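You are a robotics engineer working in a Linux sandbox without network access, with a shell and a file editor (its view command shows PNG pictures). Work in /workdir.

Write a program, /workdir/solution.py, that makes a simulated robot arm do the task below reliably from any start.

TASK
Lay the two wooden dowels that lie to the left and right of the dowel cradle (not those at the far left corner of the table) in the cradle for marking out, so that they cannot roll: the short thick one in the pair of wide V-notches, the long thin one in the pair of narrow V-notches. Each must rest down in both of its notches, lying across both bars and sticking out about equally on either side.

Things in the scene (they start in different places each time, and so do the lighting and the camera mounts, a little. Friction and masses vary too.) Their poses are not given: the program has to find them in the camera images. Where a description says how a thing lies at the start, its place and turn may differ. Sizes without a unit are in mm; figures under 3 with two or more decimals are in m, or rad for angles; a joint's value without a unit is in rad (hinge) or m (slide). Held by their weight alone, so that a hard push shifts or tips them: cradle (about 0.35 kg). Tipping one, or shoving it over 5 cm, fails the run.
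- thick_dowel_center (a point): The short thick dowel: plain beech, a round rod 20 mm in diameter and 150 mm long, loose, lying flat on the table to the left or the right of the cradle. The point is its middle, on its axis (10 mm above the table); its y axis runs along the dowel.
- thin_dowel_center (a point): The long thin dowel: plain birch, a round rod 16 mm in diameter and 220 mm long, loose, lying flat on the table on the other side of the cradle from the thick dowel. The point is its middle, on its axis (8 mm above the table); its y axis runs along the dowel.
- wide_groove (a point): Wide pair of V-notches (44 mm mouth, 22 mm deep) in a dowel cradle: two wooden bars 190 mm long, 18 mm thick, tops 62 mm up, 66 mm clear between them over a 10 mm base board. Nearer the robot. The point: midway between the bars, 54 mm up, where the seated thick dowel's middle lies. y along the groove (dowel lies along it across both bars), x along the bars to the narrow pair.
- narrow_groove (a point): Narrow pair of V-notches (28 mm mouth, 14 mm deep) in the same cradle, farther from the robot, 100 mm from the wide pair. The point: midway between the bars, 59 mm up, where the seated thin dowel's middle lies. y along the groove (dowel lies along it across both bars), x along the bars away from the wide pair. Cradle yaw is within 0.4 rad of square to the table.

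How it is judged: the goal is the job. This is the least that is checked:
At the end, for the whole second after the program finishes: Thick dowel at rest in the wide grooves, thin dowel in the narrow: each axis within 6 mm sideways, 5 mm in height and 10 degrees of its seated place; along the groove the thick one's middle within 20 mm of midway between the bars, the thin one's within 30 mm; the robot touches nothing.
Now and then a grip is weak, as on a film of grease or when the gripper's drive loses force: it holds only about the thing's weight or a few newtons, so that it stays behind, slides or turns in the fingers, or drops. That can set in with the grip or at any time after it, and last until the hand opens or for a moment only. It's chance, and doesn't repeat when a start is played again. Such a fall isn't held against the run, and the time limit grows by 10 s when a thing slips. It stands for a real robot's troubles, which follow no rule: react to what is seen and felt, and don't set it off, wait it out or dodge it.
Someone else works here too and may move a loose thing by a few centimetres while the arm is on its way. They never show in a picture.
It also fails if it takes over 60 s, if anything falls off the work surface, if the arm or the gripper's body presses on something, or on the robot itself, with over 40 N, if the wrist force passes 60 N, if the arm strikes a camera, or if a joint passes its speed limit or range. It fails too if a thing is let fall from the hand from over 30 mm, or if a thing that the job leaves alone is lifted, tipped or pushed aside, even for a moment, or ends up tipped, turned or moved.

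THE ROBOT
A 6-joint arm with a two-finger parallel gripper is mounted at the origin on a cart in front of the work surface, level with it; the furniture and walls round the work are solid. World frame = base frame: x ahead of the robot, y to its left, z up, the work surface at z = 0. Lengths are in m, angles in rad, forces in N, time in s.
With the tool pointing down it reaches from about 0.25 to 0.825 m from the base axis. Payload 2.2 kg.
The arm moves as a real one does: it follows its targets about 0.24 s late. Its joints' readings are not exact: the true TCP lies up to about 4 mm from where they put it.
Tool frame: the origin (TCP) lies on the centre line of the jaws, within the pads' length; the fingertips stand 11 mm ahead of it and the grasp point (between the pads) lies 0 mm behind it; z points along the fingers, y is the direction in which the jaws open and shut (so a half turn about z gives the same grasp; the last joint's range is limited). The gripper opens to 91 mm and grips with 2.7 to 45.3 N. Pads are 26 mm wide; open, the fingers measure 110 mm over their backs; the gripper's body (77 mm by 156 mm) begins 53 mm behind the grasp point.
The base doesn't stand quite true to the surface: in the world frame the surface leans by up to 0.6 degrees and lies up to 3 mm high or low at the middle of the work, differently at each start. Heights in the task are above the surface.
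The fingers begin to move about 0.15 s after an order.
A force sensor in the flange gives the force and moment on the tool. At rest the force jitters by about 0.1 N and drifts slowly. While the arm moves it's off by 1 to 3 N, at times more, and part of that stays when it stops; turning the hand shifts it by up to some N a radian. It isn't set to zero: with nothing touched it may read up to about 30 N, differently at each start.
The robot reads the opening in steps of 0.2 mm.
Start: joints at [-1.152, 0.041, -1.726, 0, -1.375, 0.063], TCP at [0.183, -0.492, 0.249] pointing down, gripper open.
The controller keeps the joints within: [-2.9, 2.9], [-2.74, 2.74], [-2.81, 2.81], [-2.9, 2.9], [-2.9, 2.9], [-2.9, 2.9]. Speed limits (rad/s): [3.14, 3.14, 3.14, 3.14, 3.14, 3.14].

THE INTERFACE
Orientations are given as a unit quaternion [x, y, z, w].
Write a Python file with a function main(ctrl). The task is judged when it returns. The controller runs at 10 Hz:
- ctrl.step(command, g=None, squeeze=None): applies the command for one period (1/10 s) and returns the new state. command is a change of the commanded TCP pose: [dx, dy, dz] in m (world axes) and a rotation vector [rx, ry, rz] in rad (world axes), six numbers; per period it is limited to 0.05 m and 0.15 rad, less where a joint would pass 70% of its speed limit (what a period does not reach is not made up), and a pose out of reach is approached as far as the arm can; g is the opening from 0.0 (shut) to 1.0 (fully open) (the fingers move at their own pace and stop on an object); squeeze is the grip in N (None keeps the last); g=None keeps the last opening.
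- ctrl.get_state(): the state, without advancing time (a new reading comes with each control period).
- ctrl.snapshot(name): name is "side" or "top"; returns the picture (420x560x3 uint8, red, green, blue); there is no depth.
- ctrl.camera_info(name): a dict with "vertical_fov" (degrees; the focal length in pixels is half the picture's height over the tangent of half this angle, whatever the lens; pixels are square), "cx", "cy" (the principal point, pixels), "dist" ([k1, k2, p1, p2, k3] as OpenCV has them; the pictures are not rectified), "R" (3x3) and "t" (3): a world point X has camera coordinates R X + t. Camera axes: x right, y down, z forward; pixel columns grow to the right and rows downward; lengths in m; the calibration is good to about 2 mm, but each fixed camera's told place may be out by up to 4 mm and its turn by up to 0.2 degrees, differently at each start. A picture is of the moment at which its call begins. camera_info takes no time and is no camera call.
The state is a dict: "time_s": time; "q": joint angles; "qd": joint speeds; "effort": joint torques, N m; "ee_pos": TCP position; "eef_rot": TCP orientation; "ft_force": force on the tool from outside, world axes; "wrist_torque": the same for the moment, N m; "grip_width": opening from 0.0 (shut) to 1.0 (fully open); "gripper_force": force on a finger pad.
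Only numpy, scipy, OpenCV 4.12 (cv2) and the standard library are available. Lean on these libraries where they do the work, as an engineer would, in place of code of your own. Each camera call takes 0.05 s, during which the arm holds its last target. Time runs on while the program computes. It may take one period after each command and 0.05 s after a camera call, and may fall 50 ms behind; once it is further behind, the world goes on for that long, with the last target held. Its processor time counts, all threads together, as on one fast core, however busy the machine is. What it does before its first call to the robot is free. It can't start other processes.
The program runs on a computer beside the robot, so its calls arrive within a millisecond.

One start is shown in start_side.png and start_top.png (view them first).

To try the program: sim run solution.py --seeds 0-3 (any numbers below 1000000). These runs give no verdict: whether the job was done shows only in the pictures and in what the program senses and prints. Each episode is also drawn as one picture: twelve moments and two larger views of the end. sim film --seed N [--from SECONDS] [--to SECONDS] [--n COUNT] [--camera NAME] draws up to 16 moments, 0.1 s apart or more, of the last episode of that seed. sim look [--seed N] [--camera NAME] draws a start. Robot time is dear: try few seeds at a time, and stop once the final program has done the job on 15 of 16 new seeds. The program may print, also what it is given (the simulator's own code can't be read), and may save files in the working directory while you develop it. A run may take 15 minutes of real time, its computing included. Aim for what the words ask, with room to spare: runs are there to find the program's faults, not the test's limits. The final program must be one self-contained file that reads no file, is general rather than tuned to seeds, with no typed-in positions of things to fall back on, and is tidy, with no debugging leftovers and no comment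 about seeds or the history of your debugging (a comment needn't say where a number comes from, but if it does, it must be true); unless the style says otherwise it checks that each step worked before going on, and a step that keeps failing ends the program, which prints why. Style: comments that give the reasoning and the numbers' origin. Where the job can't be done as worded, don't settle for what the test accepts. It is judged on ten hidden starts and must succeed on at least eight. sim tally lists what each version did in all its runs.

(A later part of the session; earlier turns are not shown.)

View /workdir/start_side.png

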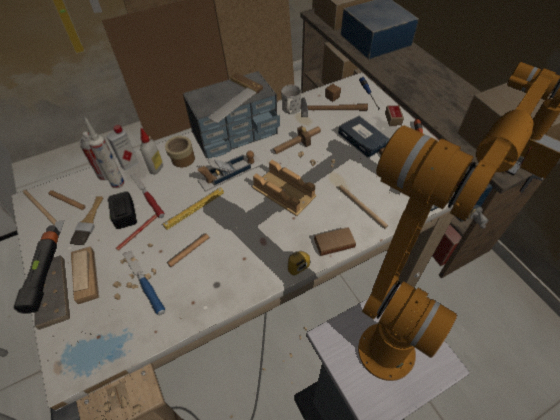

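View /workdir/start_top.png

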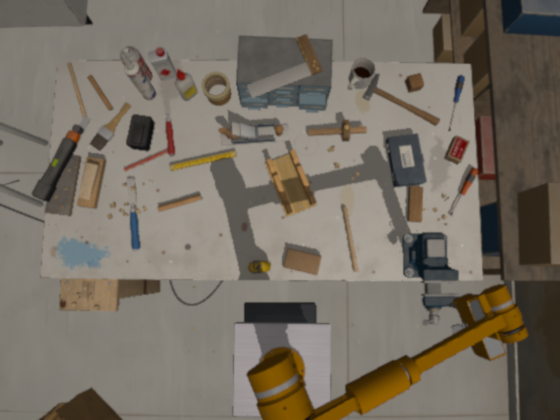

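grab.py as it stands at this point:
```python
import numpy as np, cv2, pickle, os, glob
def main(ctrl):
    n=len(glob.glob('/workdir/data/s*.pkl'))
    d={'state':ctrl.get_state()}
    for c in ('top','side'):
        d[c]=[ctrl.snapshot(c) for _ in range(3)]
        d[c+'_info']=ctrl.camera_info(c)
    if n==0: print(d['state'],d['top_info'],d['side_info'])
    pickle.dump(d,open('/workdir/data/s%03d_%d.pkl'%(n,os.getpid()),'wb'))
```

```bash
cd /workdir; cat > solution.py <<'E'
"""Lay the thick and the thin dowel in the V-notches of the cradle.

Seeing.  Pictures are turned into "tint", log(R/B) and log(R/G) less the table's.  Shadows
hardly show in it, the table is 0 and each wood has a colour of its own.  Cradle and dowels
are found by a coarse search for their outline, then by fitting a drawing of them to the picture.

Doing.  For each dowel: look from close by, feel for the table, grip, show the dowel to the
camera above the cradle (one picture of both cancels the camera's error), lower it until it is
felt to sit, let go and look again.  A dowel that is not seen seated is picked up from
wherever it lies then.

Lengths are in m, angles in rad, forces in N.
"""
from dataclasses import dataclass

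import cv2
import numpy as np
from scipy.optimize import least_squares
from scipy.spatial.transform import Rotation
from scipy.special import ndtr

UP = np.array([0.0, 0.0, 1.0])


@dataclass(frozen=True)
class Dowel:
    name: str
    length: float
    radius: float
    notch_x: float      # the notch's place along the bars, from the cradle's middle
    notch_depth: float  # also half its mouth: the flanks are at 45 degrees
    tint: tuple         # first guess, as a share of the cradle's log(R/B); measured in pictures

    @property
    def seat_height(self):
        return BAR_TOP - self.notch_depth + self.radius * np.sqrt(2)


THICK = Dowel("thick dowel", 0.150, 0.010, -0.05, 0.022, (0.92, 0.41))
THIN = Dowel("thin dowel", 0.220, 0.008, 0.05, 0.014, (0.57, 0.21))
DOWELS = (THICK, THIN)

# The cradle, from the task.  The base board's outline and that the notches are centred on the
# bars were measured in pictures.
BAR_TOP, BAR_HALF_LENGTH, BAR_INNER, BAR_OUTER = 0.062, 0.095, 0.033, 0.051
BOARD_TOP, BOARD_HALF_LENGTH, BOARD_HALF_WIDTH = 0.010, 0.097, 0.053
BAR_PROFILE = np.array(
    [(-BAR_HALF_LENGTH, BAR_TOP)]
    + [(d.notch_x + k * d.notch_depth, BAR_TOP - (k == 0) * d.notch_depth)
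       for d in DOWELS for k in (-1, 0, 1)]
    + [(BAR_HALF_LENGTH, BAR_TOP)])

# The gripper, from the task.
MAX_OPENING, TIP, PAD_HALF_WIDTH, FINGER_THICKNESS = 0.091, 0.011, 0.013, 0.010

CAMERA_ERROR = 0.006  # about twice the scatter left after averaging the two cameras
TRAVEL_Z = 0.20       # the empty hand passes over the vice and the tools at this height
CARRY_Z = 0.105       # a carried dowel clears a seated one (top at 67 mm) by about 30 mm
SHOW_TILT = 0.5       # leans the wrist out of the top camera's view of the held dowel
SQUEEZE = 30.0
CREEP = 0.0015        # per period when feeling: contact is stiff, about 13 N in the first period
TIME_LIMIT = 60.0
MAX_TRIES = 4


class Failure(Exception):
    """The job cannot go on."""


class Retry(Exception):
    """This try went wrong; look again and start over."""


def heading(angle):
    return np.array([np.cos(angle), np.sin(angle), 0.0])


def azimuth(v):
    return np.arctan2(v[1], v[0])


def wrap(angle, period=2 * np.pi):
    return (angle + period / 2) % period - period / 2


# ---------------------------------------------------------------------------- geometry

@dataclass
class Rod:
    """A dowel at a place: its middle and the unit vector of its axis."""
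    dowel: Dowel
    centre: np.ndarray
    axis: np.ndarray

    def at(self, s):
        return self.centre + np.multiply.outer(s, self.axis)

    def height(self, points):
        """Height of the rod's upper side over the points (0 beside it)."""
        flat = np.linalg.norm(self.axis[:2])
        d = (points - self.centre)[..., :2]
        s = d @ self.axis[:2] / flat ** 2
        t = d @ [-self.axis[1], self.axis[0]] / flat
        rise = np.sqrt(np.maximum(self.dowel.radius ** 2 - t ** 2, 0))
        over = (rise > 0) & (np.abs(s) < self.dowel.length / 2)
        return over * (self.centre[2] + s * self.axis[2] + rise)


class Cradle:
    def __init__(self, x, y, yaw):
        self.pose = np.array([x, y, yaw])
        self.origin = np.array([x, y, 0.0])
        self.along, self.across = heading(yaw), heading(yaw + np.pi / 2)
        self.frame = np.array([self.along, self.across, UP])

    def seat(self, dowel):
        return self.origin + dowel.notch_x * self.along + dowel.seat_height * UP

    def height(self, points):
        x, y, _ = np.moveaxis((points - self.origin) @ self.frame.T, -1, 0)
        y = np.abs(y)
        board = (np.abs(x) < BOARD_HALF_LENGTH) & (y < BOARD_HALF_WIDTH)
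        bar = (np.abs(x) < BAR_HALF_LENGTH) & (y > BAR_INNER) & (y < BAR_OUTER)
        return np.where(bar, np.interp(x, *BAR_PROFILE.T), board * BOARD_TOP)


def relief(things, points):
    """Height of the highest of the things over the points."""
    return np.max([thing.height(points) for thing in things], axis=0)


def lay(dowel, xy, yaw, supports):
    """The rod as it would rest there: flat on the table, on the cradle, or leaning on it.

    It rests on the two supports, one each side of its middle, that hold the middle highest.
    Ends and sides are trimmed so that a rod lying against a bar is not put on top of it.
    """
    s = np.linspace(-1, 1, 60) * (dowel.length / 2 - 0.005)
    t = np.linspace(-0.7, 0.7, 5) * dowel.radius
    points = (np.r_[xy, 0] + s[:, None, None] * heading(yaw)
              + t[:, None] * heading(yaw + np.pi / 2))
    z = (relief(supports, points) + np.sqrt(dowel.radius ** 2 - t ** 2)).max(axis=1)
    slope = (z[None, 30:] - z[:30, None]) / (s[None, 30:] - s[:30, None])
    middle = z[:30, None] - slope * s[:30, None]
    best = np.unravel_index(middle.argmax(), middle.shape)
    axis = heading(yaw) + slope[best] * UP
    return Rod(dowel, np.r_[xy, middle[best]], axis / np.linalg.norm(axis))


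# ---------------------------------------------------------------------------- seeing

BLUR = 0.8         # px; the pictures' own blur
TINT_RANGE = 0.25  # tints further apart than this are simply "different"
ARM_TINT = 1.5     # the arm's orange is beyond this, wood stays below 1
CELL = 0.004       # the coarse search's grid, about one pixel
GRID = np.stack(np.meshgrid(np.arange(0.15, 0.90, CELL), np.arange(-0.66, 0.66, CELL), [0.0],
                            indexing="ij"), axis=-1)[:, :, 0]
IN_REACH = np.abs(np.linalg.norm(GRID, axis=-1) - 0.525) < 0.275  # 0.25 to 0.80 from the base


class Camera:
    def __init__(self, info, shape):
        self.shape = shape[:2]
        self.focal = shape[0] / 2 / np.tan(np.radians(info["vertical_fov"]) / 2)
        self.principal = np.array([info["cx"], info["cy"]])
        self.dist = np.asarray(info["dist"], float)
        self.R = np.asarray(info["R"], float)
        self.position = -self.R.T @ info["t"]

    def project(self, points):
        """OpenCV's lens model; cv2.projectPoints is slow on grids as it also makes Jacobians."""
        p = (points - self.position) @ self.R.T
        x, y = p[..., 0] / p[..., 2], p[..., 1] / p[..., 2]
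        k1, k2, p1, p2, k3 = self.dist
        r2 = x * x + y * y
        radial = 1 + r2 * (k1 + r2 * (k2 + r2 * k3))
        u = x * radial + 2 * p1 * x * y + p2 * (r2 + 2 * x * x)
        v = y * radial + 2 * p2 * x * y + p1 * (r2 + 2 * y * y)
        return self.focal * np.stack([u, v], axis=-1) + self.principal

    def sample(self, image, points):
        """The image's values at a 2-D array of world points."""
        return cv2.remap(image.astype(np.float32), self.project(points).astype(np.float32),
                         None, cv2.INTER_LINEAR)

    def slide(self, point, z):
        """The point at height z that is seen in the same place as this one."""
        ray = point - self.position
        return self.position + ray * (z - self.position[2]) / ray[2]

    def rod_cover(self, rod, pixels, margin=0.0):
        """The share of each pixel (column, row) that the rod, grown by the margin, covers."""
        a, b = self.project(rod.at(np.array([-0.5, 0.5]) * rod.dowel.length))
        scale = self.focal / ((rod.centre - self.position) @ self.R[2])
        length = np.linalg.norm(b - a)
        u, d = (b - a) / length, pixels - (a + b) / 2
        return (ndtr((length / 2 + margin * scale - np.abs(d @ u)) / BLUR)
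                * ndtr(((rod.dowel.radius + margin) * scale - np.abs(d @ [-u[1], u[0]])) / BLUR))

    def window(self, centre, size):
        """Slices of the picture that hold everything within `size` of the point."""
        half = size * self.focal / ((centre - self.position) @ self.R[2])
        u, v = self.project(centre)
        return tuple(slice(int(np.clip(c - half, 0, n - 2)), int(np.clip(c + half + 1, 2, n)))
                     for c, n in zip((v, u), self.shape))

    def cradle_cover(self, cradle, window):
        """The share of each pixel of the window that shows (base board, bars)."""
        fine = 4
        corner = np.array([window[1].start, window[0].start])
        size = (window[1].stop - window[1].start, window[0].stop - window[0].start)

        def prism(canvas, profile, sides):
            local = np.array([[(x, y, z) for x, z in profile] for y in sides])
            pixels = self.project(local @ cradle.frame + cradle.origin) - corner
            a, b = np.round(((pixels + 0.5) * fine - 0.5) * 16).astype(np.int32)
            for face in [a, b] + [np.array([a[i], a[i - 1], b[i - 1], b[i]]) for i in range(len(a))]:
                cv2.fillPoly(canvas, [face], 255, shift=4)

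        board, bars = np.zeros((2, size[1] * fine, size[0] * fine), np.uint8)
        prism(board, np.array([(-1, 0), (1, 0), (1, 1), (-1, 1)]) * [BOARD_HALF_LENGTH, BOARD_TOP],
              (-BOARD_HALF_WIDTH, BOARD_HALF_WIDTH))
        profile = [*BAR_PROFILE, (BAR_HALF_LENGTH, BOARD_TOP), (-BAR_HALF_LENGTH, BOARD_TOP)]
        for side in (-1, 1):
            prism(bars, profile, (side * BAR_INNER, side * BAR_OUTER))
        board[bars > 0] = 0
        cover = cv2.resize(np.dstack([board, bars]), size, interpolation=cv2.INTER_AREA)
        return cv2.GaussianBlur(cover.astype(np.float32) / 255, (0, 0), BLUR)


def pixels_of(window):
    return np.mgrid[window][::-1].transpose(1, 2, 0)


def grow(mask, size):
    return cv2.dilate(mask.astype(np.uint8), np.ones((size, size), np.uint8)) > 0


def unlike(a, b):
    """0 for equal tints, rising to 1 for different ones."""
    return np.minimum(((a - b) ** 2).sum(axis=-1) / TINT_RANGE ** 2, 1)


class View:
    """One picture as tint, with the mask of what the robot does not hide."""

    def __init__(self, camera, picture, state):
        self.camera = camera
        rgb = picture.astype(np.float32) + 3  # keeps the ratios of dark pixels calm
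        tint = np.log(rgb[..., :1] / rgb[..., [2, 1]])
        # Most of the ground in reach is bare table, so the median is the table's tint.
        self.tint = tint - np.median(camera.sample(tint, GRID[::4, ::4])[IN_REACH[::4, ::4]], axis=0)

        # The arm by its colour (closing bridges its grey rings); the grey-topped gripper by its
        # outline, which reaches about 0.15 behind the TCP in the pictures.
        hidden = cv2.morphologyEx((self.tint[..., 0] > ARM_TINT).astype(np.uint8),
                                  cv2.MORPH_CLOSE, np.ones((9, 9), np.uint8))
        hand = Rotation.from_quat(state["eef_rot"])
        for x, y, front, back in ((0.032, 0.078, -0.053, -0.15), (0.015, 0.055, TIP, -0.053)):
            box = [(i * x, j * y, z) for i in (-1, 1) for j in (-1, 1) for z in (front, back)]
            corners = camera.project(hand.apply(box) + state["ee_pos"])
            cv2.fillConvexPoly(hidden, cv2.convexHull(np.round(corners).astype(np.int32)), 1)
        self.visible = ~grow(hidden, 5)

    def search(self, background, tint, length, width, yaws, z, allowed):
        """Best (score, point, yaw) for an oblong of this tint that is not in the background.

        A whole oblong in plain view scores nearly 1.  Anything strange along its sides or
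        beyond its ends counts against it, so that part of a larger thing scores low.
        """
        strange = unlike(self.tint, background) * self.visible
        evidence = strange - unlike(self.tint, tint) * self.visible
        rows, cols = np.nonzero(allowed)
        reach = int((length / 2 + 0.03) / CELL)
        part = tuple(slice(max(i.min() - reach, 0), i.max() + reach + 1) for i in (rows, cols))
        points = GRID[part] + z * UP
        evidence, strange = (self.camera.sample(m, points) for m in (evidence, strange))
        offsets = np.mgrid[-reach:reach + 1, -reach:reach + 1].transpose(1, 2, 0) * CELL
        best = (-np.inf, None, None)
        for yaw in yaws:
            s = np.abs(offsets @ heading(yaw)[:2]) - length / 2
            t = np.abs(offsets @ heading(yaw + np.pi / 2)[:2]) - width / 2
            core = (s < 0) & (t < -0.003)
            sides = (s < 0) & (t > 0.007) & (t < 0.016)
            ends = (t < 0) & (s > 0.006) & (s < 0.022)
            score = (cv2.filter2D(evidence, -1, core / core.sum())
                     - cv2.filter2D(strange, -1, sides / sides.sum() + 0.7 * ends / ends.sum()))
            score[~allowed[part]] = -np.inf
            if score.max() > best[0]:
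                best = (score.max(), points[np.unravel_index(score.argmax(), score.shape)], yaw)
        return best

    def fit_cradle(self, guess, background, rods=()):
        """Refine the cradle's pose; returns it, the tints of board and bars, and the misfit."""
        window = self.camera.window(guess.origin + 0.03 * UP, 0.15)
        use = grow(self.camera.cradle_cover(guess, window).sum(axis=-1) > 0.5, 9)
        use &= self.visible[window]
        for rod in rods:
            use &= self.camera.rod_cover(rod, pixels_of(window), 0.006) < 0.5
        seen, behind = self.tint[window][use], background[window][use]

        def solve(pose):
            cover = self.camera.cradle_cover(Cradle(*pose), window)[use]
            own = seen - behind * (1 - cover.sum(axis=1, keepdims=True))
            tints = np.linalg.lstsq(cover, own, rcond=None)[0]
            return (cover @ tints - own)[:, 0], tints

        steps = np.array([0.001, 0.001, 0.01])  # the drawing is too grainy for finer differences

        def jacobian(pose):
            return np.transpose([(solve(pose + h)[0] - solve(pose - h)[0]) / (2 * h.sum())
                                 for h in np.diag(steps)])

        fit = least_squares(lambda pose: solve(pose)[0], guess.pose, jacobian, x_scale=steps,
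                            loss="soft_l1", f_scale=0.05, xtol=1e-4, max_nfev=10)
        return Cradle(*fit.x), solve(fit.x)[1], np.abs(fit.fun).mean()

    def fit_rod(self, make, background, tint, spread):
        """Refine the rod make(p) from p = 0; `spread` is how far each p may well be out."""
        rod = make(np.zeros(len(spread)))
        window = self.camera.window(rod.centre, rod.dowel.length / 2 + 0.03)
        use = self.visible[window] & (self.camera.rod_cover(rod, pixels_of(window), 0.014) > 0.5)
        pixels, seen, behind = pixels_of(window)[use], self.tint[window][use], background[window][use]

        def misfit(p):
            cover = self.camera.rod_cover(make(p * spread), pixels)[:, None]
            return np.r_[(behind + cover * (tint - behind) - seen).ravel(), 0.05 * p]

        return spread * least_squares(misfit, np.zeros(len(spread)), loss="cauchy", f_scale=0.08,
                                      xtol=1e-3, max_nfev=20).x


class Scene:
    """What is known of the bench, kept up to date from the top camera."""

    def __init__(self, ctrl):
        self.ctrl = ctrl
        picture = ctrl.snapshot("top")
        self.camera = Camera(ctrl.camera_info("top"), picture.shape)
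        view = self.view = View(self.camera, picture, ctrl.get_state())
        self.bench = np.zeros_like(view.tint)  # tint of the bench without cradle and dowels
        self.rods, self.tints = {}, {}
        self._first_cradle()
        self._average_cameras()

        # The job's dowels lie left and right of the cradle, not behind it.
        beside = IN_REACH & (np.abs(GRID[..., 1] - self.cradle.origin[1]) > 0.07)
        beside &= GRID[..., 0] < self.cradle.origin[0] + 0.22
        for dowel in DOWELS:
            self.tints[dowel] = np.array(dowel.tint) * self.cradle_tints[:, 0].mean()
            rod = self.find(dowel, beside)
            if rod is None:
                raise Failure(f"no {dowel.name} is seen beside the cradle")
            core = rod.at(np.linspace(-0.4, 0.4, 30)[None] * dowel.length)
            self.tints[dowel] = np.median(self.camera.sample(view.tint, core)[0], axis=0)
            beside &= (GRID[..., 1] > self.cradle.origin[1]) != (rod.centre[1] > self.cradle.origin[1])

        loose = grow(np.abs(self.background()).sum(axis=-1) > 0.05, 3)
        self.bench = view.tint * (~loose & view.visible)[..., None]

    def _first_cradle(self):
        # Under white light the cradle's tint is near (0.66, 0.22); the light's colour scales it.
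        guesses = [self._search_cradle(k * np.array([0.66, 0.22]), IN_REACH, 0.0, 0.5)
                   for k in (0.8, 1.1)]
        score, guess = max(guesses, key=lambda g: g[0])
        if score < 0.3:
            raise Failure("the cradle is not seen")
        self.cradle, self.cradle_tints, _ = self.view.fit_cradle(guess, self.bench)

    def _search_cradle(self, tint, allowed, yaw, turn):
        score, point, yaw = self.view.search(
            self.bench, tint, 2 * BOARD_HALF_LENGTH, 2 * BOARD_HALF_WIDTH,
            yaw + np.arange(-turn, turn + 0.01, 0.1), BAR_TOP / 2, allowed)
        return score, Cradle(*point[:2], yaw)

    def _average_cameras(self):
        """Each camera is a few mm out in its own way: move the top one halfway to agreement."""
        picture = self.ctrl.snapshot("side")
        side = View(Camera(self.ctrl.camera_info("side"), picture.shape), picture, self.ctrl.get_state())
        shift = side.fit_cradle(self.cradle, np.zeros_like(side.tint))[0].origin - self.cradle.origin
        if np.linalg.norm(shift) < 0.022:  # more than their stated errors allow would be a bad fit
            self.camera.position = self.camera.position + shift / 2
            self.cradle = Cradle(*(self.cradle.origin + shift / 2)[:2], self.cradle.pose[2])

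    def others(self, dowel):
        return [rod for d, rod in self.rods.items() if d is not dowel]

    def background(self, without=None):
        """The tint expected of bench, cradle and the known dowels but one."""
        image = self.bench.copy()
        window = self.camera.window(self.cradle.origin, 0.15)
        cover = self.camera.cradle_cover(self.cradle, window)
        image[window] = image[window] * (1 - cover.sum(axis=-1, keepdims=True)) + cover @ self.cradle_tints
        for rod in self.others(without):
            window = self.camera.window(rod.centre, rod.dowel.length / 2 + 0.03)
            cover = self.camera.rod_cover(rod, pixels_of(window))[..., None]
            image[window] += cover * (self.tints[rod.dowel] - image[window])
        return image

    def look(self, held=None):
        """Take a picture and follow the cradle in it; returns how far the cradle has moved."""
        self.view = View(self.camera, self.ctrl.snapshot("top"), self.ctrl.get_state())
        old = self.cradle
        window = self.camera.window(old.origin, 0.15)
        shown = self.view.visible[window][self.camera.cradle_cover(old, window).sum(axis=-1) > 0.5]
        if shown.mean() < 0.3:
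            return 0.0
        rods = list(self.rods.values()) + ([held] if held else [])
        new, _, misfit = self.view.fit_cradle(old, self.bench, rods)
        if misfit > 0.04:  # a true fit leaves about 0.03
            near = np.linalg.norm(GRID - old.origin, axis=-1) < 0.08
            guess = self._search_cradle(self.cradle_tints.mean(axis=0), near, old.pose[2], 0.3)[1]
            other, _, other_misfit = self.view.fit_cradle(guess, self.bench, rods)
            if other_misfit < misfit:
                new = other
        self.cradle = new
        for dowel, rod in self.rods.items():  # what lies on the cradle goes with it
            if rod.centre[2] > 0.04:
                turn = old.frame.T @ new.frame
                self.rods[dowel] = Rod(dowel, (rod.centre - old.origin) @ turn + new.origin, rod.axis @ turn)
        return np.linalg.norm(new.origin - old.origin)

    def find(self, dowel, allowed=IN_REACH):
        """The dowel at rest in the latest picture, or None if it is not plainly seen."""
        background, tint = self.background(dowel), self.tints[dowel]
        score, point, yaw = self.view.search(background, tint, dowel.length, 2 * dowel.radius,
                                             np.arange(36) * np.pi / 36, 0.03, allowed)
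        if score < 0.1:
            return None
        # One camera gives no height: that comes from what the dowel must be resting on.
        supports = [self.cradle] + self.others(dowel)
        rod = Rod(dowel, point, heading(yaw))
        for _ in range(3):
            for _ in range(2):
                height = lay(dowel, rod.centre[:2], azimuth(rod.axis), supports).centre[2]
                rod = lay(dowel, self.camera.slide(rod.centre, height)[:2], azimuth(rod.axis), supports)

            def make(p, start=rod):
                return Rod(dowel, start.centre + [p[0], p[1], 0], Rotation.from_rotvec(p[2] * UP).apply(start.axis))

            rod = make(self.view.fit_rod(make, background, tint, np.array([0.01, 0.01, 0.1])))
        line = rod.at(np.linspace(-0.55, 0.55, 40)[None] * dowel.length)
        in_view = self.camera.sample(self.view.visible, line)[0] > 0.5
        mismatch = unlike(self.camera.sample(self.view.tint, line)[0], tint)
        if in_view.mean() < 0.6 or not (in_view[:4].all() or in_view[-4:].all()):
            return None
        if mismatch[3:-3][in_view[3:-3]].mean() > 0.45:
            return None
        self.rods[dowel] = rod
        return rod

    def find_held(self, expected, hand):
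        """The dowel in the fingers, where it can slide along and swing about the jaws' axis.

        Returns (slide, swing, sideways) from the expected rod, or None if it is not seen.
        The jaws leave no play sideways, so that part is the camera's error against the arm.
        """
        dowel = expected.dowel
        background, tint = self.background(dowel), self.tints[dowel]
        tcp, (tool_x, _, tool_z) = self.ctrl.get_state()["ee_pos"], hand.as_matrix().T
        offset = (expected.centre - tcp) @ tool_x
        pivot = expected.at(-offset)

        def make(p):
            axis = np.cos(p[1]) * tool_x + np.sin(p[1]) * tool_z
            return Rod(dowel, pivot + (offset + p[0]) * axis + p[2] * self.cradle.along, axis)

        evidence = (unlike(self.view.tint, background) - unlike(self.view.tint, tint)) * self.view.visible
        trials = np.mgrid[-0.06:0.061:0.004, -0.8:0.81:0.1, -0.012:0.0121:0.004].reshape(3, -1).T
        s = np.arange(-dowel.length / 2 - 0.018, dowel.length / 2 + 0.02, CELL)
        values = self.camera.sample(evidence, np.array([make(p).at(s) for p in trials]))
        inside = np.abs(s) < dowel.length / 2
        seen = values[:, inside].sum(axis=1) - np.maximum(values[:, ~inside], 0).sum(axis=1)
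        # Of equally good readings, believe the one with the least slip.
        best = np.argmax(seen - np.abs(trials) @ [20, 4, 0])
        if seen[best] < 2:  # 8 mm of dowel
            return None
        start = trials[best]
        return start + self.view.fit_rod(lambda p: make(start + p), background, tint,
                                         np.array([0.01, 0.02, 0.01]))


# ---------------------------------------------------------------------------- moving

def orientation(angles):
    """The hand pointing down, rolled about its x axis, pitched about its y axis and yawed."""
    yaw, pitch, roll = angles
    return Rotation.from_euler("ZYX", [yaw, pitch, np.pi + roll])


class Arm:
    """Keeps the commanded pose, as the controller takes only changes of it."""

    def __init__(self, ctrl):
        self.ctrl = ctrl
        self.state = ctrl.get_state()
        self.position = np.array(self.state["ee_pos"])
        self.rotation = Rotation.from_quat(self.state["eef_rot"])
        self.angles = np.array([azimuth(self.rotation.apply([1, 0, 0])), 0.0, 0.0])
        self.holding = None

    @property
    def opening(self):
        return self.state["grip_width"] * MAX_OPENING

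    def step(self, position=None, angles=None, opening=None, squeeze=None):
        position = self.position if position is None else position
        angles = self.angles if angles is None else angles
        rotation = orientation(angles)
        command = np.r_[position - self.position, (rotation * self.rotation.inv()).as_rotvec()]
        g = None if opening is None else opening / MAX_OPENING
        self.state = self.ctrl.step(command, g, squeeze)
        self.position, self.angles, self.rotation = position, angles, rotation
        if self.holding and self.opening < 2 * self.holding.radius - 0.005:
            raise Retry("it slipped out of the fingers")

    def move(self, position, angles=None, opening=None, speed=0.42):
        """An eased move, arcing round the base; its peak speeds are within what a period allows."""
        def polar(p):
            return np.array([np.hypot(p[0], p[1]), azimuth(p), p[2]])

        start = np.r_[polar(self.position), self.angles]
        change = np.r_[polar(position), self.angles if angles is None else angles] - start
        distance = np.linalg.norm(change[:3] * [1, max(start[0], start[0] + change[0]), 1])
        peak_time = max(distance / speed, np.linalg.norm(change[3:]) / 1.35,
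                        abs(change[1]) / 1.3, abs(change[3] - change[1]) / 1.7)
        count = max(int(np.ceil(10 * peak_time + 3)), 3)
        ramp = np.minimum(np.minimum(np.arange(1, count + 1), np.arange(count, 0, -1)), 4)
        for share in np.cumsum(ramp) / ramp.sum():
            now = start + share * change
            self.step(now[0] * heading(now[1]) + now[2] * UP, now[3:], opening)

    def settle(self, tolerance=0.002):
        """Wait for the arm to catch up; if it stops short, make up the difference once."""
        for _ in range(2):
            for waited in range(12):
                if np.linalg.norm(self.state["ee_pos"] - self.position) < tolerance:
                    return
                if waited > 5 and np.abs(self.state["qd"]).max() < 0.01:
                    break
                self.step()
            if np.linalg.norm(self.state["ee_pos"] - self.position) < 0.005:
                return
            goal = self.position
            self.position = np.array(self.state["ee_pos"])
            self.rotation = Rotation.from_quat(self.state["eef_rot"])
            self.move(goal, speed=0.1)
        raise Failure("the arm does not reach its target")

    def raise_to(self, z):
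        if self.position[2] < z:
            self.move(np.r_[self.position[:2], z])

    def feel_down(self, floor, yielding=None):
        """Creep down to contact (returns its height, pressure taken off) or the floor (None).

        With `yielding`, a horizontal unit vector, the hand gives way to force along it and so
        slides down the flank of a notch instead of shoving the cradle.
        """
        readings = [self.state["ft_force"]]
        overtime = 0
        while overtime < 3:  # the arm is about three periods behind its target
            # The sensor has an offset and drifts: zero is what it read at the start of the way.
            force = self.state["ft_force"] - np.median(readings[:6], axis=0)
            if force[2] > 3.0:
                contact = np.array(self.state["ee_pos"])
                self._ease_off(contact)
                return contact[2]
            step = -UP * np.clip(self.position[2] - floor, 0, CREEP)
            if yielding is not None and abs(force @ yielding) > 1.3:
                step = step + np.sign(force @ yielding) * CREEP * yielding
            overtime += self.position[2] <= floor + 1e-6
            self.step(self.position + step)
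            readings.append(self.state["ft_force"])
        return None

    def _ease_off(self, contact):
        """Rise about 1.5 mm; joint friction holds the arm until its target is well above that."""
        for _ in range(5):
            self.step(np.r_[self.position[:2], contact[2] + 0.005])
            if self.state["ee_pos"][2] > contact[2] + 0.0005:
                break
        self.step(np.r_[self.position[:2], contact[2] + 0.0015])

    def close(self):
        self.step(opening=0.0, squeeze=SQUEEZE)
        for waited in range(15):
            before = self.opening
            self.step()
            if waited > 1 and before - self.opening < 0.0005:
                break

    def open(self, opening):
        self.holding = None
        for _ in range(8):
            self.step(opening=opening, squeeze=SQUEEZE)
            if self.opening > opening - 0.003:
                break

    def yaw_for(self, axis, position):
        """Of the two yaws that lay the pads along the axis, the one that turns the wrist less."""
        base = azimuth(position)
        wrist = self.angles[0] - azimuth(self.position)
        wrist += wrap(azimuth(axis) - base - wrist, np.pi)
        if abs(wrist) > 2.4:  # the last joint stops at 2.9
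            wrist -= np.copysign(np.pi, wrist)
        return base + wrist


# ---------------------------------------------------------------------------- the job

class Job:
    def __init__(self, ctrl):
        self.scene = Scene(ctrl)
        self.arm = Arm(ctrl)
        self.tries = dict.fromkeys(DOWELS, 0)

    def say(self, text):
        print(f"{self.arm.state['time_s']:5.1f} s  {text}")

    def run(self):
        scene = self.scene
        # The one nearer the cradle goes first, while nothing sticks out into the gripper's way.
        order = sorted(DOWELS, key=lambda d: abs((scene.rods[d].centre - scene.cradle.origin) @ scene.cradle.across))
        last_known = {d: scene.rods[d].centre for d in DOWELS}
        pending = list(order)
        while pending:
            dowel = pending[0]
            rod = self.locate(dowel, last_known[dowel])
            if not self.seated(rod):
                self.tries[dowel] += 1
                if self.tries[dowel] > MAX_TRIES:
                    raise Failure(f"the {dowel.name} is not seated after {MAX_TRIES} tries")
                try:
                    self.place(dowel, *self.pick(rod))
                except Retry as reason:
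                    self.say(f"{dowel.name}: {reason}")
                    self.arm.open(max(self.arm.opening, 2 * dowel.radius + 0.016))
                last_known[dowel] = self.arm.position
                self.arm.raise_to(CARRY_Z + 0.03)
                # Whatever lies in the cradle may have been disturbed: check it all at the end.
                pending = [d for d in order if d is not dowel and not self.tries[d]] + [dowel] \
                    if not self.tries[order[1]] else order[::-1] if dowel is order[1] else list(order)
            else:
                pending.pop(0)
        self.say("both dowels are seated")

    def seated(self, rod):
        """A round rod in line with a notch can only be down in it."""
        cradle = self.scene.cradle
        sideways, along, _ = cradle.frame @ (rod.centre - cradle.seat(rod.dowel))
        skew = np.arcsin(min(abs(rod.axis @ cradle.along), 1))
        if abs(sideways) < 0.03 and abs(along) < 0.05:
            self.say(f"{rod.dowel.name} is {sideways * 1e3:.1f} mm sideways, {along * 1e3:.1f} mm along "
                     f"and {np.degrees(skew):.1f} degrees from its seat")
        # Re-centring takes about 12 s; without time for it, a little more overhang is the lesser evil.
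        allowed = 0.010 if self.arm.state["time_s"] < TIME_LIMIT - 16 else 0.018
        return abs(sideways) < 0.004 and skew < 0.07 and abs(along) < allowed

    def stand_aside(self, target, gap):
        """Put the hand where, to the top camera, the wrist seems `gap` to the side of the target."""
        side = np.copysign(1, target[1] if abs(target[1]) > 0.05 else self.arm.position[1])
        seeming = np.r_[target[:2], 0] + gap * heading(azimuth(target) + side * np.pi / 2)
        point = self.scene.camera.slide(seeming, TRAVEL_Z + 0.2)  # the wrist is over 0.2 above the TCP
        bearing = np.clip(azimuth(point), -1.25, 1.25)  # no further round than the arm starts
        goal = np.clip(np.hypot(*point[:2]), 0.36, 0.55) * heading(bearing) + TRAVEL_Z * UP
        return goal

    def locate(self, dowel, near):
        """Look from close by, so that little time passes between the look and the grip."""
        arm, scene = self.arm, self.scene
        if dowel in scene.rods and scene.rods[dowel].centre[2] > 0.04 and arm.position[2] >= TRAVEL_Z - 1e-3:
            rod = scene.find(dowel)
            if rod is not None:
                return rod
        for spot, gap in ((near, 0.24), (near, 0.45), (near * [1, -1, 1], 0.45)):
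            goal = self.stand_aside(spot, gap)
            known = scene.rods.get(dowel)
            yaw = (arm.yaw_for(known.axis, goal) if known
                   else arm.angles[0] + azimuth(goal) - azimuth(arm.position))
            arm.move(goal, np.array([yaw, 0, 0]))
            arm.settle(0.02)
            for _ in range(6):
                scene.look()
                rod = scene.find(dowel)
                if rod is None:
                    break
                if known and np.linalg.norm(rod.centre - known.centre) < 0.004:
                    return rod
                if known:
                    self.say(f"{dowel.name} has moved {np.linalg.norm(rod.centre - known.centre) * 1e3:.0f} mm")
                known = rod  # newly found or moved: see that it lies still
                arm.step()
        raise Failure(f"the {dowel.name} cannot be found lying still within reach")

    def plan_grip(self, rod):
        """(place along the dowel, opening): as central and as wide as leaves the fingers free."""
        scene, radius = self.scene, rod.dowel.radius
        across = heading(azimuth(rod.axis) + np.pi / 2)
        things = [scene.cradle] + scene.others(rod.dowel)
        clutter = np.linalg.norm(scene.bench, axis=-1) > TINT_RANGE
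        options = []
        for s in np.arange(-10, 11) * 0.005:
            for play in (0.020, 0.014, 0.009):
                a = np.linspace(-1, 1, 11) * (PAD_HALF_WIDTH + CAMERA_ERROR)
                b = np.linspace(radius, radius + play + FINGER_THICKNESS + CAMERA_ERROR, 10)
                under = rod.at(s + a)[:, None] + np.r_[-b, b][:, None] * across
                blocked = np.mean(relief(things, under) > np.maximum(under[..., 2] - radius, 0) + 0.003)
                littered = scene.camera.sample(clutter, under * [1, 1, 0]).mean() * (rod.centre[2] < 0.04)
                cost = 50 * (blocked > 0) + 300 * blocked + 150 * littered + 1000 * abs(s) - 400 * play
                options.append((cost, blocked, s, 2 * (radius + play)))
        _, blocked, s, opening = min(options)
        if blocked > 0.2:
            raise Failure(f"there is no room for the fingers beside the {rod.dowel.name}")
        return s, opening

    def pick(self, rod):
        """Grip and lift; returns the dowel's middle in the hand's frame and the picking pose."""
        arm, dowel = self.arm, rod.dowel
        s, opening = self.plan_grip(rod)
        grip = rod.at(s)
        yaw = arm.yaw_for(rod.axis, grip)
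        sign = np.sign(rod.axis @ heading(yaw))
        slope = sign * np.arcsin(rod.axis[2])
        angles = np.array([yaw, -slope if abs(slope) > 0.08 else 0.0, 0.0])

        # The fingertips stop 8 mm above the dowel: if it has been moved, they meet it gently.
        arm.move(np.r_[grip[:2], grip[2] + 0.11], angles, opening)
        arm.move(grip + (dowel.radius + TIP + 0.008) * UP, speed=0.25)
        arm.settle(0.003)
        if grip[2] < dowel.radius + 0.003:
            # The table's height is known to some mm only, too coarse for a 16 mm rod: feel for it.
            contact = arm.feel_down(TIP - 0.012)
            if contact is None:
                raise Retry("the table was not felt")
            if contact > TIP + 0.011:
                raise Retry("a finger met something above the table")
            axis_z = contact - TIP + dowel.radius
        else:
            axis_z = grip[2]
            contact = arm.feel_down(axis_z)
            if contact is not None and contact > axis_z + 0.008:
                raise Retry("a finger met something before it was beside the dowel")
        arm.close()
        if abs(arm.opening - 2 * dowel.radius) > 0.003:
            arm.open(opening)
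            raise Retry("the fingers did not close on it")
        arm.holding = dowel
        in_hand = np.array([-sign * s, 0, arm.state["ee_pos"][2] - axis_z])
        picked = arm.position, arm.angles
        self.say(f"{dowel.name} gripped")
        del self.scene.rods[dowel]
        arm.raise_to(max(CARRY_Z, grip[2] + 0.045 + abs(np.sin(slope)) * dowel.length / 2))
        return in_hand, picked

    def show(self, dowel, in_hand):
        """Hold the dowel over its notch and see (slide, swing, sideways) as in find_held."""
        arm, scene = self.arm, self.scene
        for _ in range(3):
            over = np.r_[scene.cradle.seat(dowel)[:2], CARRY_Z]
            yaw = arm.yaw_for(scene.cradle.across, over)
            sign = np.sign(heading(yaw) @ scene.cradle.across)
            arm.move(over - in_hand[0] * heading(yaw), np.array([yaw, 0, sign * SHOW_TILT]))
            arm.settle(0.003)
            hand = Rotation.from_quat(arm.state["eef_rot"])
            expected = Rod(dowel, arm.state["ee_pos"] + hand.apply(in_hand), hand.apply([1, 0, 0]))
            moved = scene.look(expected)
            if moved < 0.012:
                return scene.find_held(expected, hand)
            self.say(f"the cradle has moved {moved * 1e3:.0f} mm")
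        return None

    def put_back(self, dowel, position, angles):
        """Lay the dowel down where it came from; a light grip lets it swing flat on the way."""
        arm = self.arm
        arm.move(np.r_[position[:2], CARRY_Z + 0.02], angles)
        arm.step(squeeze=5.0)
        arm.move(position + 0.012 * UP, speed=0.07)
        arm.settle()
        arm.feel_down(position[2])

    def place(self, dowel, in_hand, picked):
        arm = self.arm
        seen = self.show(dowel, in_hand)
        if seen is None:
            self.put_back(dowel, *picked)
            raise Retry("it is not seen properly in the fingers")
        slide, swing, sideways = seen
        offset = in_hand[0] + slide
        self.say(f"{dowel.name} is held {offset * 1e3:.1f} mm off its middle, swung {np.degrees(swing):.1f} "
                 f"degrees; camera and arm differ by {sideways * 1e3:.1f} mm")
        # The fingers have 20 mm of room either way between the bars.  A dowel held further off
        # than that allows is laid down off centre, as long as it spans both bars, and taken anew.
        shift = np.clip(offset, -0.013, 0.013)
        if abs(offset - shift) > dowel.length / 2 - BAR_OUTER or abs(swing) > 0.35:
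            self.put_back(dowel, *picked)
            raise Retry("it is held too badly to be seated")

        cradle = self.scene.cradle
        yaw = arm.yaw_for(cradle.across, cradle.seat(dowel))
        angles = np.array([yaw, -swing if abs(swing) > 0.08 else 0.0, 0.0])
        goal = cradle.seat(dowel) - shift * heading(yaw) - sideways * cradle.along + in_hand[2] * UP
        # A dowel that missed the notch would stop `proud` too high, on the bars' tops.
        proud = BAR_TOP + dowel.radius - dowel.seat_height
        arm.move(goal + (proud + 0.022) * UP, angles)
        for nudge in (0.0, 0.008, -0.008):
            arm.move(goal + nudge * cradle.along + (proud + 0.007) * UP, speed=0.1)
            arm.settle()
            contact = arm.feel_down(goal[2] - 0.008, cradle.along)
            # The bench's lean leaves the seat's height about 4 mm uncertain.
            if contact is None or contact < goal[2] + max(proud - 0.004, 0.007):
                break
            self.say(f"{dowel.name} stops {(contact - goal[2]) * 1e3:.0f} mm high")
            arm.raise_to(goal[2] + proud + 0.007)
        else:
            arm.move(np.r_[arm.position[:2], contact], speed=0.03)
        arm.open(2 * dowel.radius + 0.022)
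        self.scene.rods[dowel] = Rod(dowel, cradle.seat(dowel), cradle.across)
        self.say(f"{dowel.name} let go")


def main(ctrl):
    cv2.setNumThreads(1)
    try:
        Job(ctrl).run()
    except Failure as reason:
        print(f"Stopped: {reason}.")
E
cat > offline.py <<'E'
import pickle,glob,cv2,numpy as np,time,sys
import solution as S
cv2.setNumThreads(1)
np.set_printoptions(precision=3,suppress=True,linewidth=170)
class C:
    def __init__(s,d):s.d=d
    def snapshot(s,n):return s.d[n][0]
    def camera_info(s,n):return s.d[n+'_info']
    def get_state(s):return s.d['state']
ds=[pickle.load(open(f,'rb')) for f in sorted(glob.glob('data/s*.pkl'))]
sc=[];o=S.View.search
def srch(s,*a):
    r=o(s,*a);sc.append(round(float(r[0]),2));return r
S.View.search=srch
def draw(im,s):
    im=cv2.resize(im[...,::-1],None,fx=1,fy=1).copy()
    for r,c in zip(s.rods.values(),[(0,0,255),(255,0,0)]):
        a,b=s.camera.project(r.at(np.array([-.5,.5])*r.dowel.length));cv2.line(im,tuple((a*16).astype(int)),tuple((b*16).astype(int)),c,1,16,4)
    for d in S.DOWELS:
        a,b=s.camera.project(s.cradle.seat(d)+np.outer([-.05,.05],s.cradle.across));cv2.line(im,tuple((a*16).astype(int)),tuple((b*16).astype(int)),(0,100,0),1,16,4)
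    return im[125:285,140:420]
for d in ds:
    sc.clear();t=time.process_time();s=S.Scene(C(d));t1=time.process_time();m=s.look();print(sc,s.cradle.pose,[r.centre for r in s.rods.values()],round(t1-t,2),round(time.process_time()-t1,2),round(m,4),s.view.fit_cradle(s.cradle,s.bench)[2].round(3))
S.Scene._average_cameras=lambda s:None
V=[];A=[]
for k in range(4,100):
    d=dict(ds[0]);d['top']=[cv2.imread(f'looks/top_{k}.png')[...,::-1]];sc.clear()
    try:s=S.Scene(C(d));V.append(draw(d['top'][0],s));A.append([max(sc[:2]),*sc[2:],s.view.fit_cradle(s.cradle,s.bench)[2],*[r.centre[0]-s.cradle.origin[0] for r in s.rods.values()],*[r.centre[2] for r in s.rods.values()]])
    except S.Failure as e:print(k,e,sc);V.append(d['top'][0][125:285,140:420,::-1])
print(np.percentile(A,[0,5,50,95,100],0))
cv2.imwrite('t.png',np.vstack([np.hstack(V[i:i+8]) for i in range(0,96,8)]))
E
OMP_NUM_THREADS=1 OPENBLAS_NUM_THREADS=1 python3 offline.py
```

View /workdir/t.png

```text
[0.82, 0.49, 0.74, 0.9] [ 0.486  0.028 -0.388] [array([ 0.519, -0.234,  0.01 ]), array([0.543, 0.364, 0.008])] 0.72 0.02 0.0 0.017
[0.83, 0.55, 0.8, 0.81] [ 0.505 -0.131  0.064] [array([ 0.594, -0.296,  0.01 ]), array([0.513, 0.171, 0.008])] 0.73 0.02 0.0 0.019
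[0.72, 0.46, 0.82, 0.82] [ 0.555  0.002 -0.327] [array([ 0.468, -0.183,  0.01 ]), array([0.449, 0.412, 0.008])] 0.71 0.02 0.0 0.02
[0.63, 0.42, 0.83, 0.88] [ 0.51  -0.025  0.359] [array([ 0.429, -0.32 ,  0.01 ]), array([0.574, 0.34 , 0.008])] 0.71 0.02 0.0 0.022
[0.71, 0.51, 0.74, 0.77] [ 0.547 -0.09  -0.374] [array([0.566, 0.206, 0.01 ]), array([ 0.448, -0.23 ,  0.008])] 0.72 0.02 0.0 0.02
[0.79, 0.47, 0.8, 0.67] [0.501 0.093 0.022] [array([0.501, 0.274, 0.01 ]), array([ 0.547, -0.271,  0.008])] 0.73 0.02 0.0 0.027
[0.74, 0.32, 0.7, 0.8] [ 0.603 -0.105 -0.11 ] [array([0.375, 0.273, 0.01 ]), array([ 0.486, -0.22 ,  0.008])] 0.71 0.02 0.0 0.028
[0.69, 0.58, 0.83, 0.79] [ 0.612  0.102 -0.308] [array([ 0.383, -0.255,  0.01 ]), array([0.58 , 0.417, 0.008])] 0.73 0.02 0.0 0.022
12 no thick dowel is seen beside the cradle [0.46, 0.28, 0.54]
22 no thick dowel is seen beside the cradle [0.39, 0.2, 0.37]
24 no thick dowel is seen beside the cradle [0.35, 0.09, 0.41]
37 no thick dowel is seen beside the cradle [0.58, 0.36, 0.5]
43 no thick dowel is seen beside the cradle [0.53, 0.33, 0.5]
48 the cradle is not seen [0.24, 0.23]
51 the cradle is not seen [0.17, 0.13]
64 no thick dowel is seen beside the cradle [0.35, 0.19, 0.38]
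67 the cradle is not seen [-0.01, -0.01]
82 the cradle is not seen [0.29, 0.23]
84 no thick dowel is seen beside the cradle [0.64, 0.26, 0.37]
98 the cradle is not seen [0.27, 0.09]
99 no thick dowel is seen beside the cradle [0.4, 0.2, 0.36]
[[ 0.33   0.5    0.61   0.017 -0.247 -0.238  0.01   0.008]
 [ 0.37   0.631  0.721  0.019 -0.231 -0.184  0.01   0.008]
 [ 0.69   0.77   0.81   0.031 -0.059 -0.047  0.01   0.008]
 [ 0.879  0.84   0.899  0.054  0.044  0.06   0.01   0.008]
 [ 0.91   0.89   0.95   0.064  0.11   0.127  0.01   0.008]]
```

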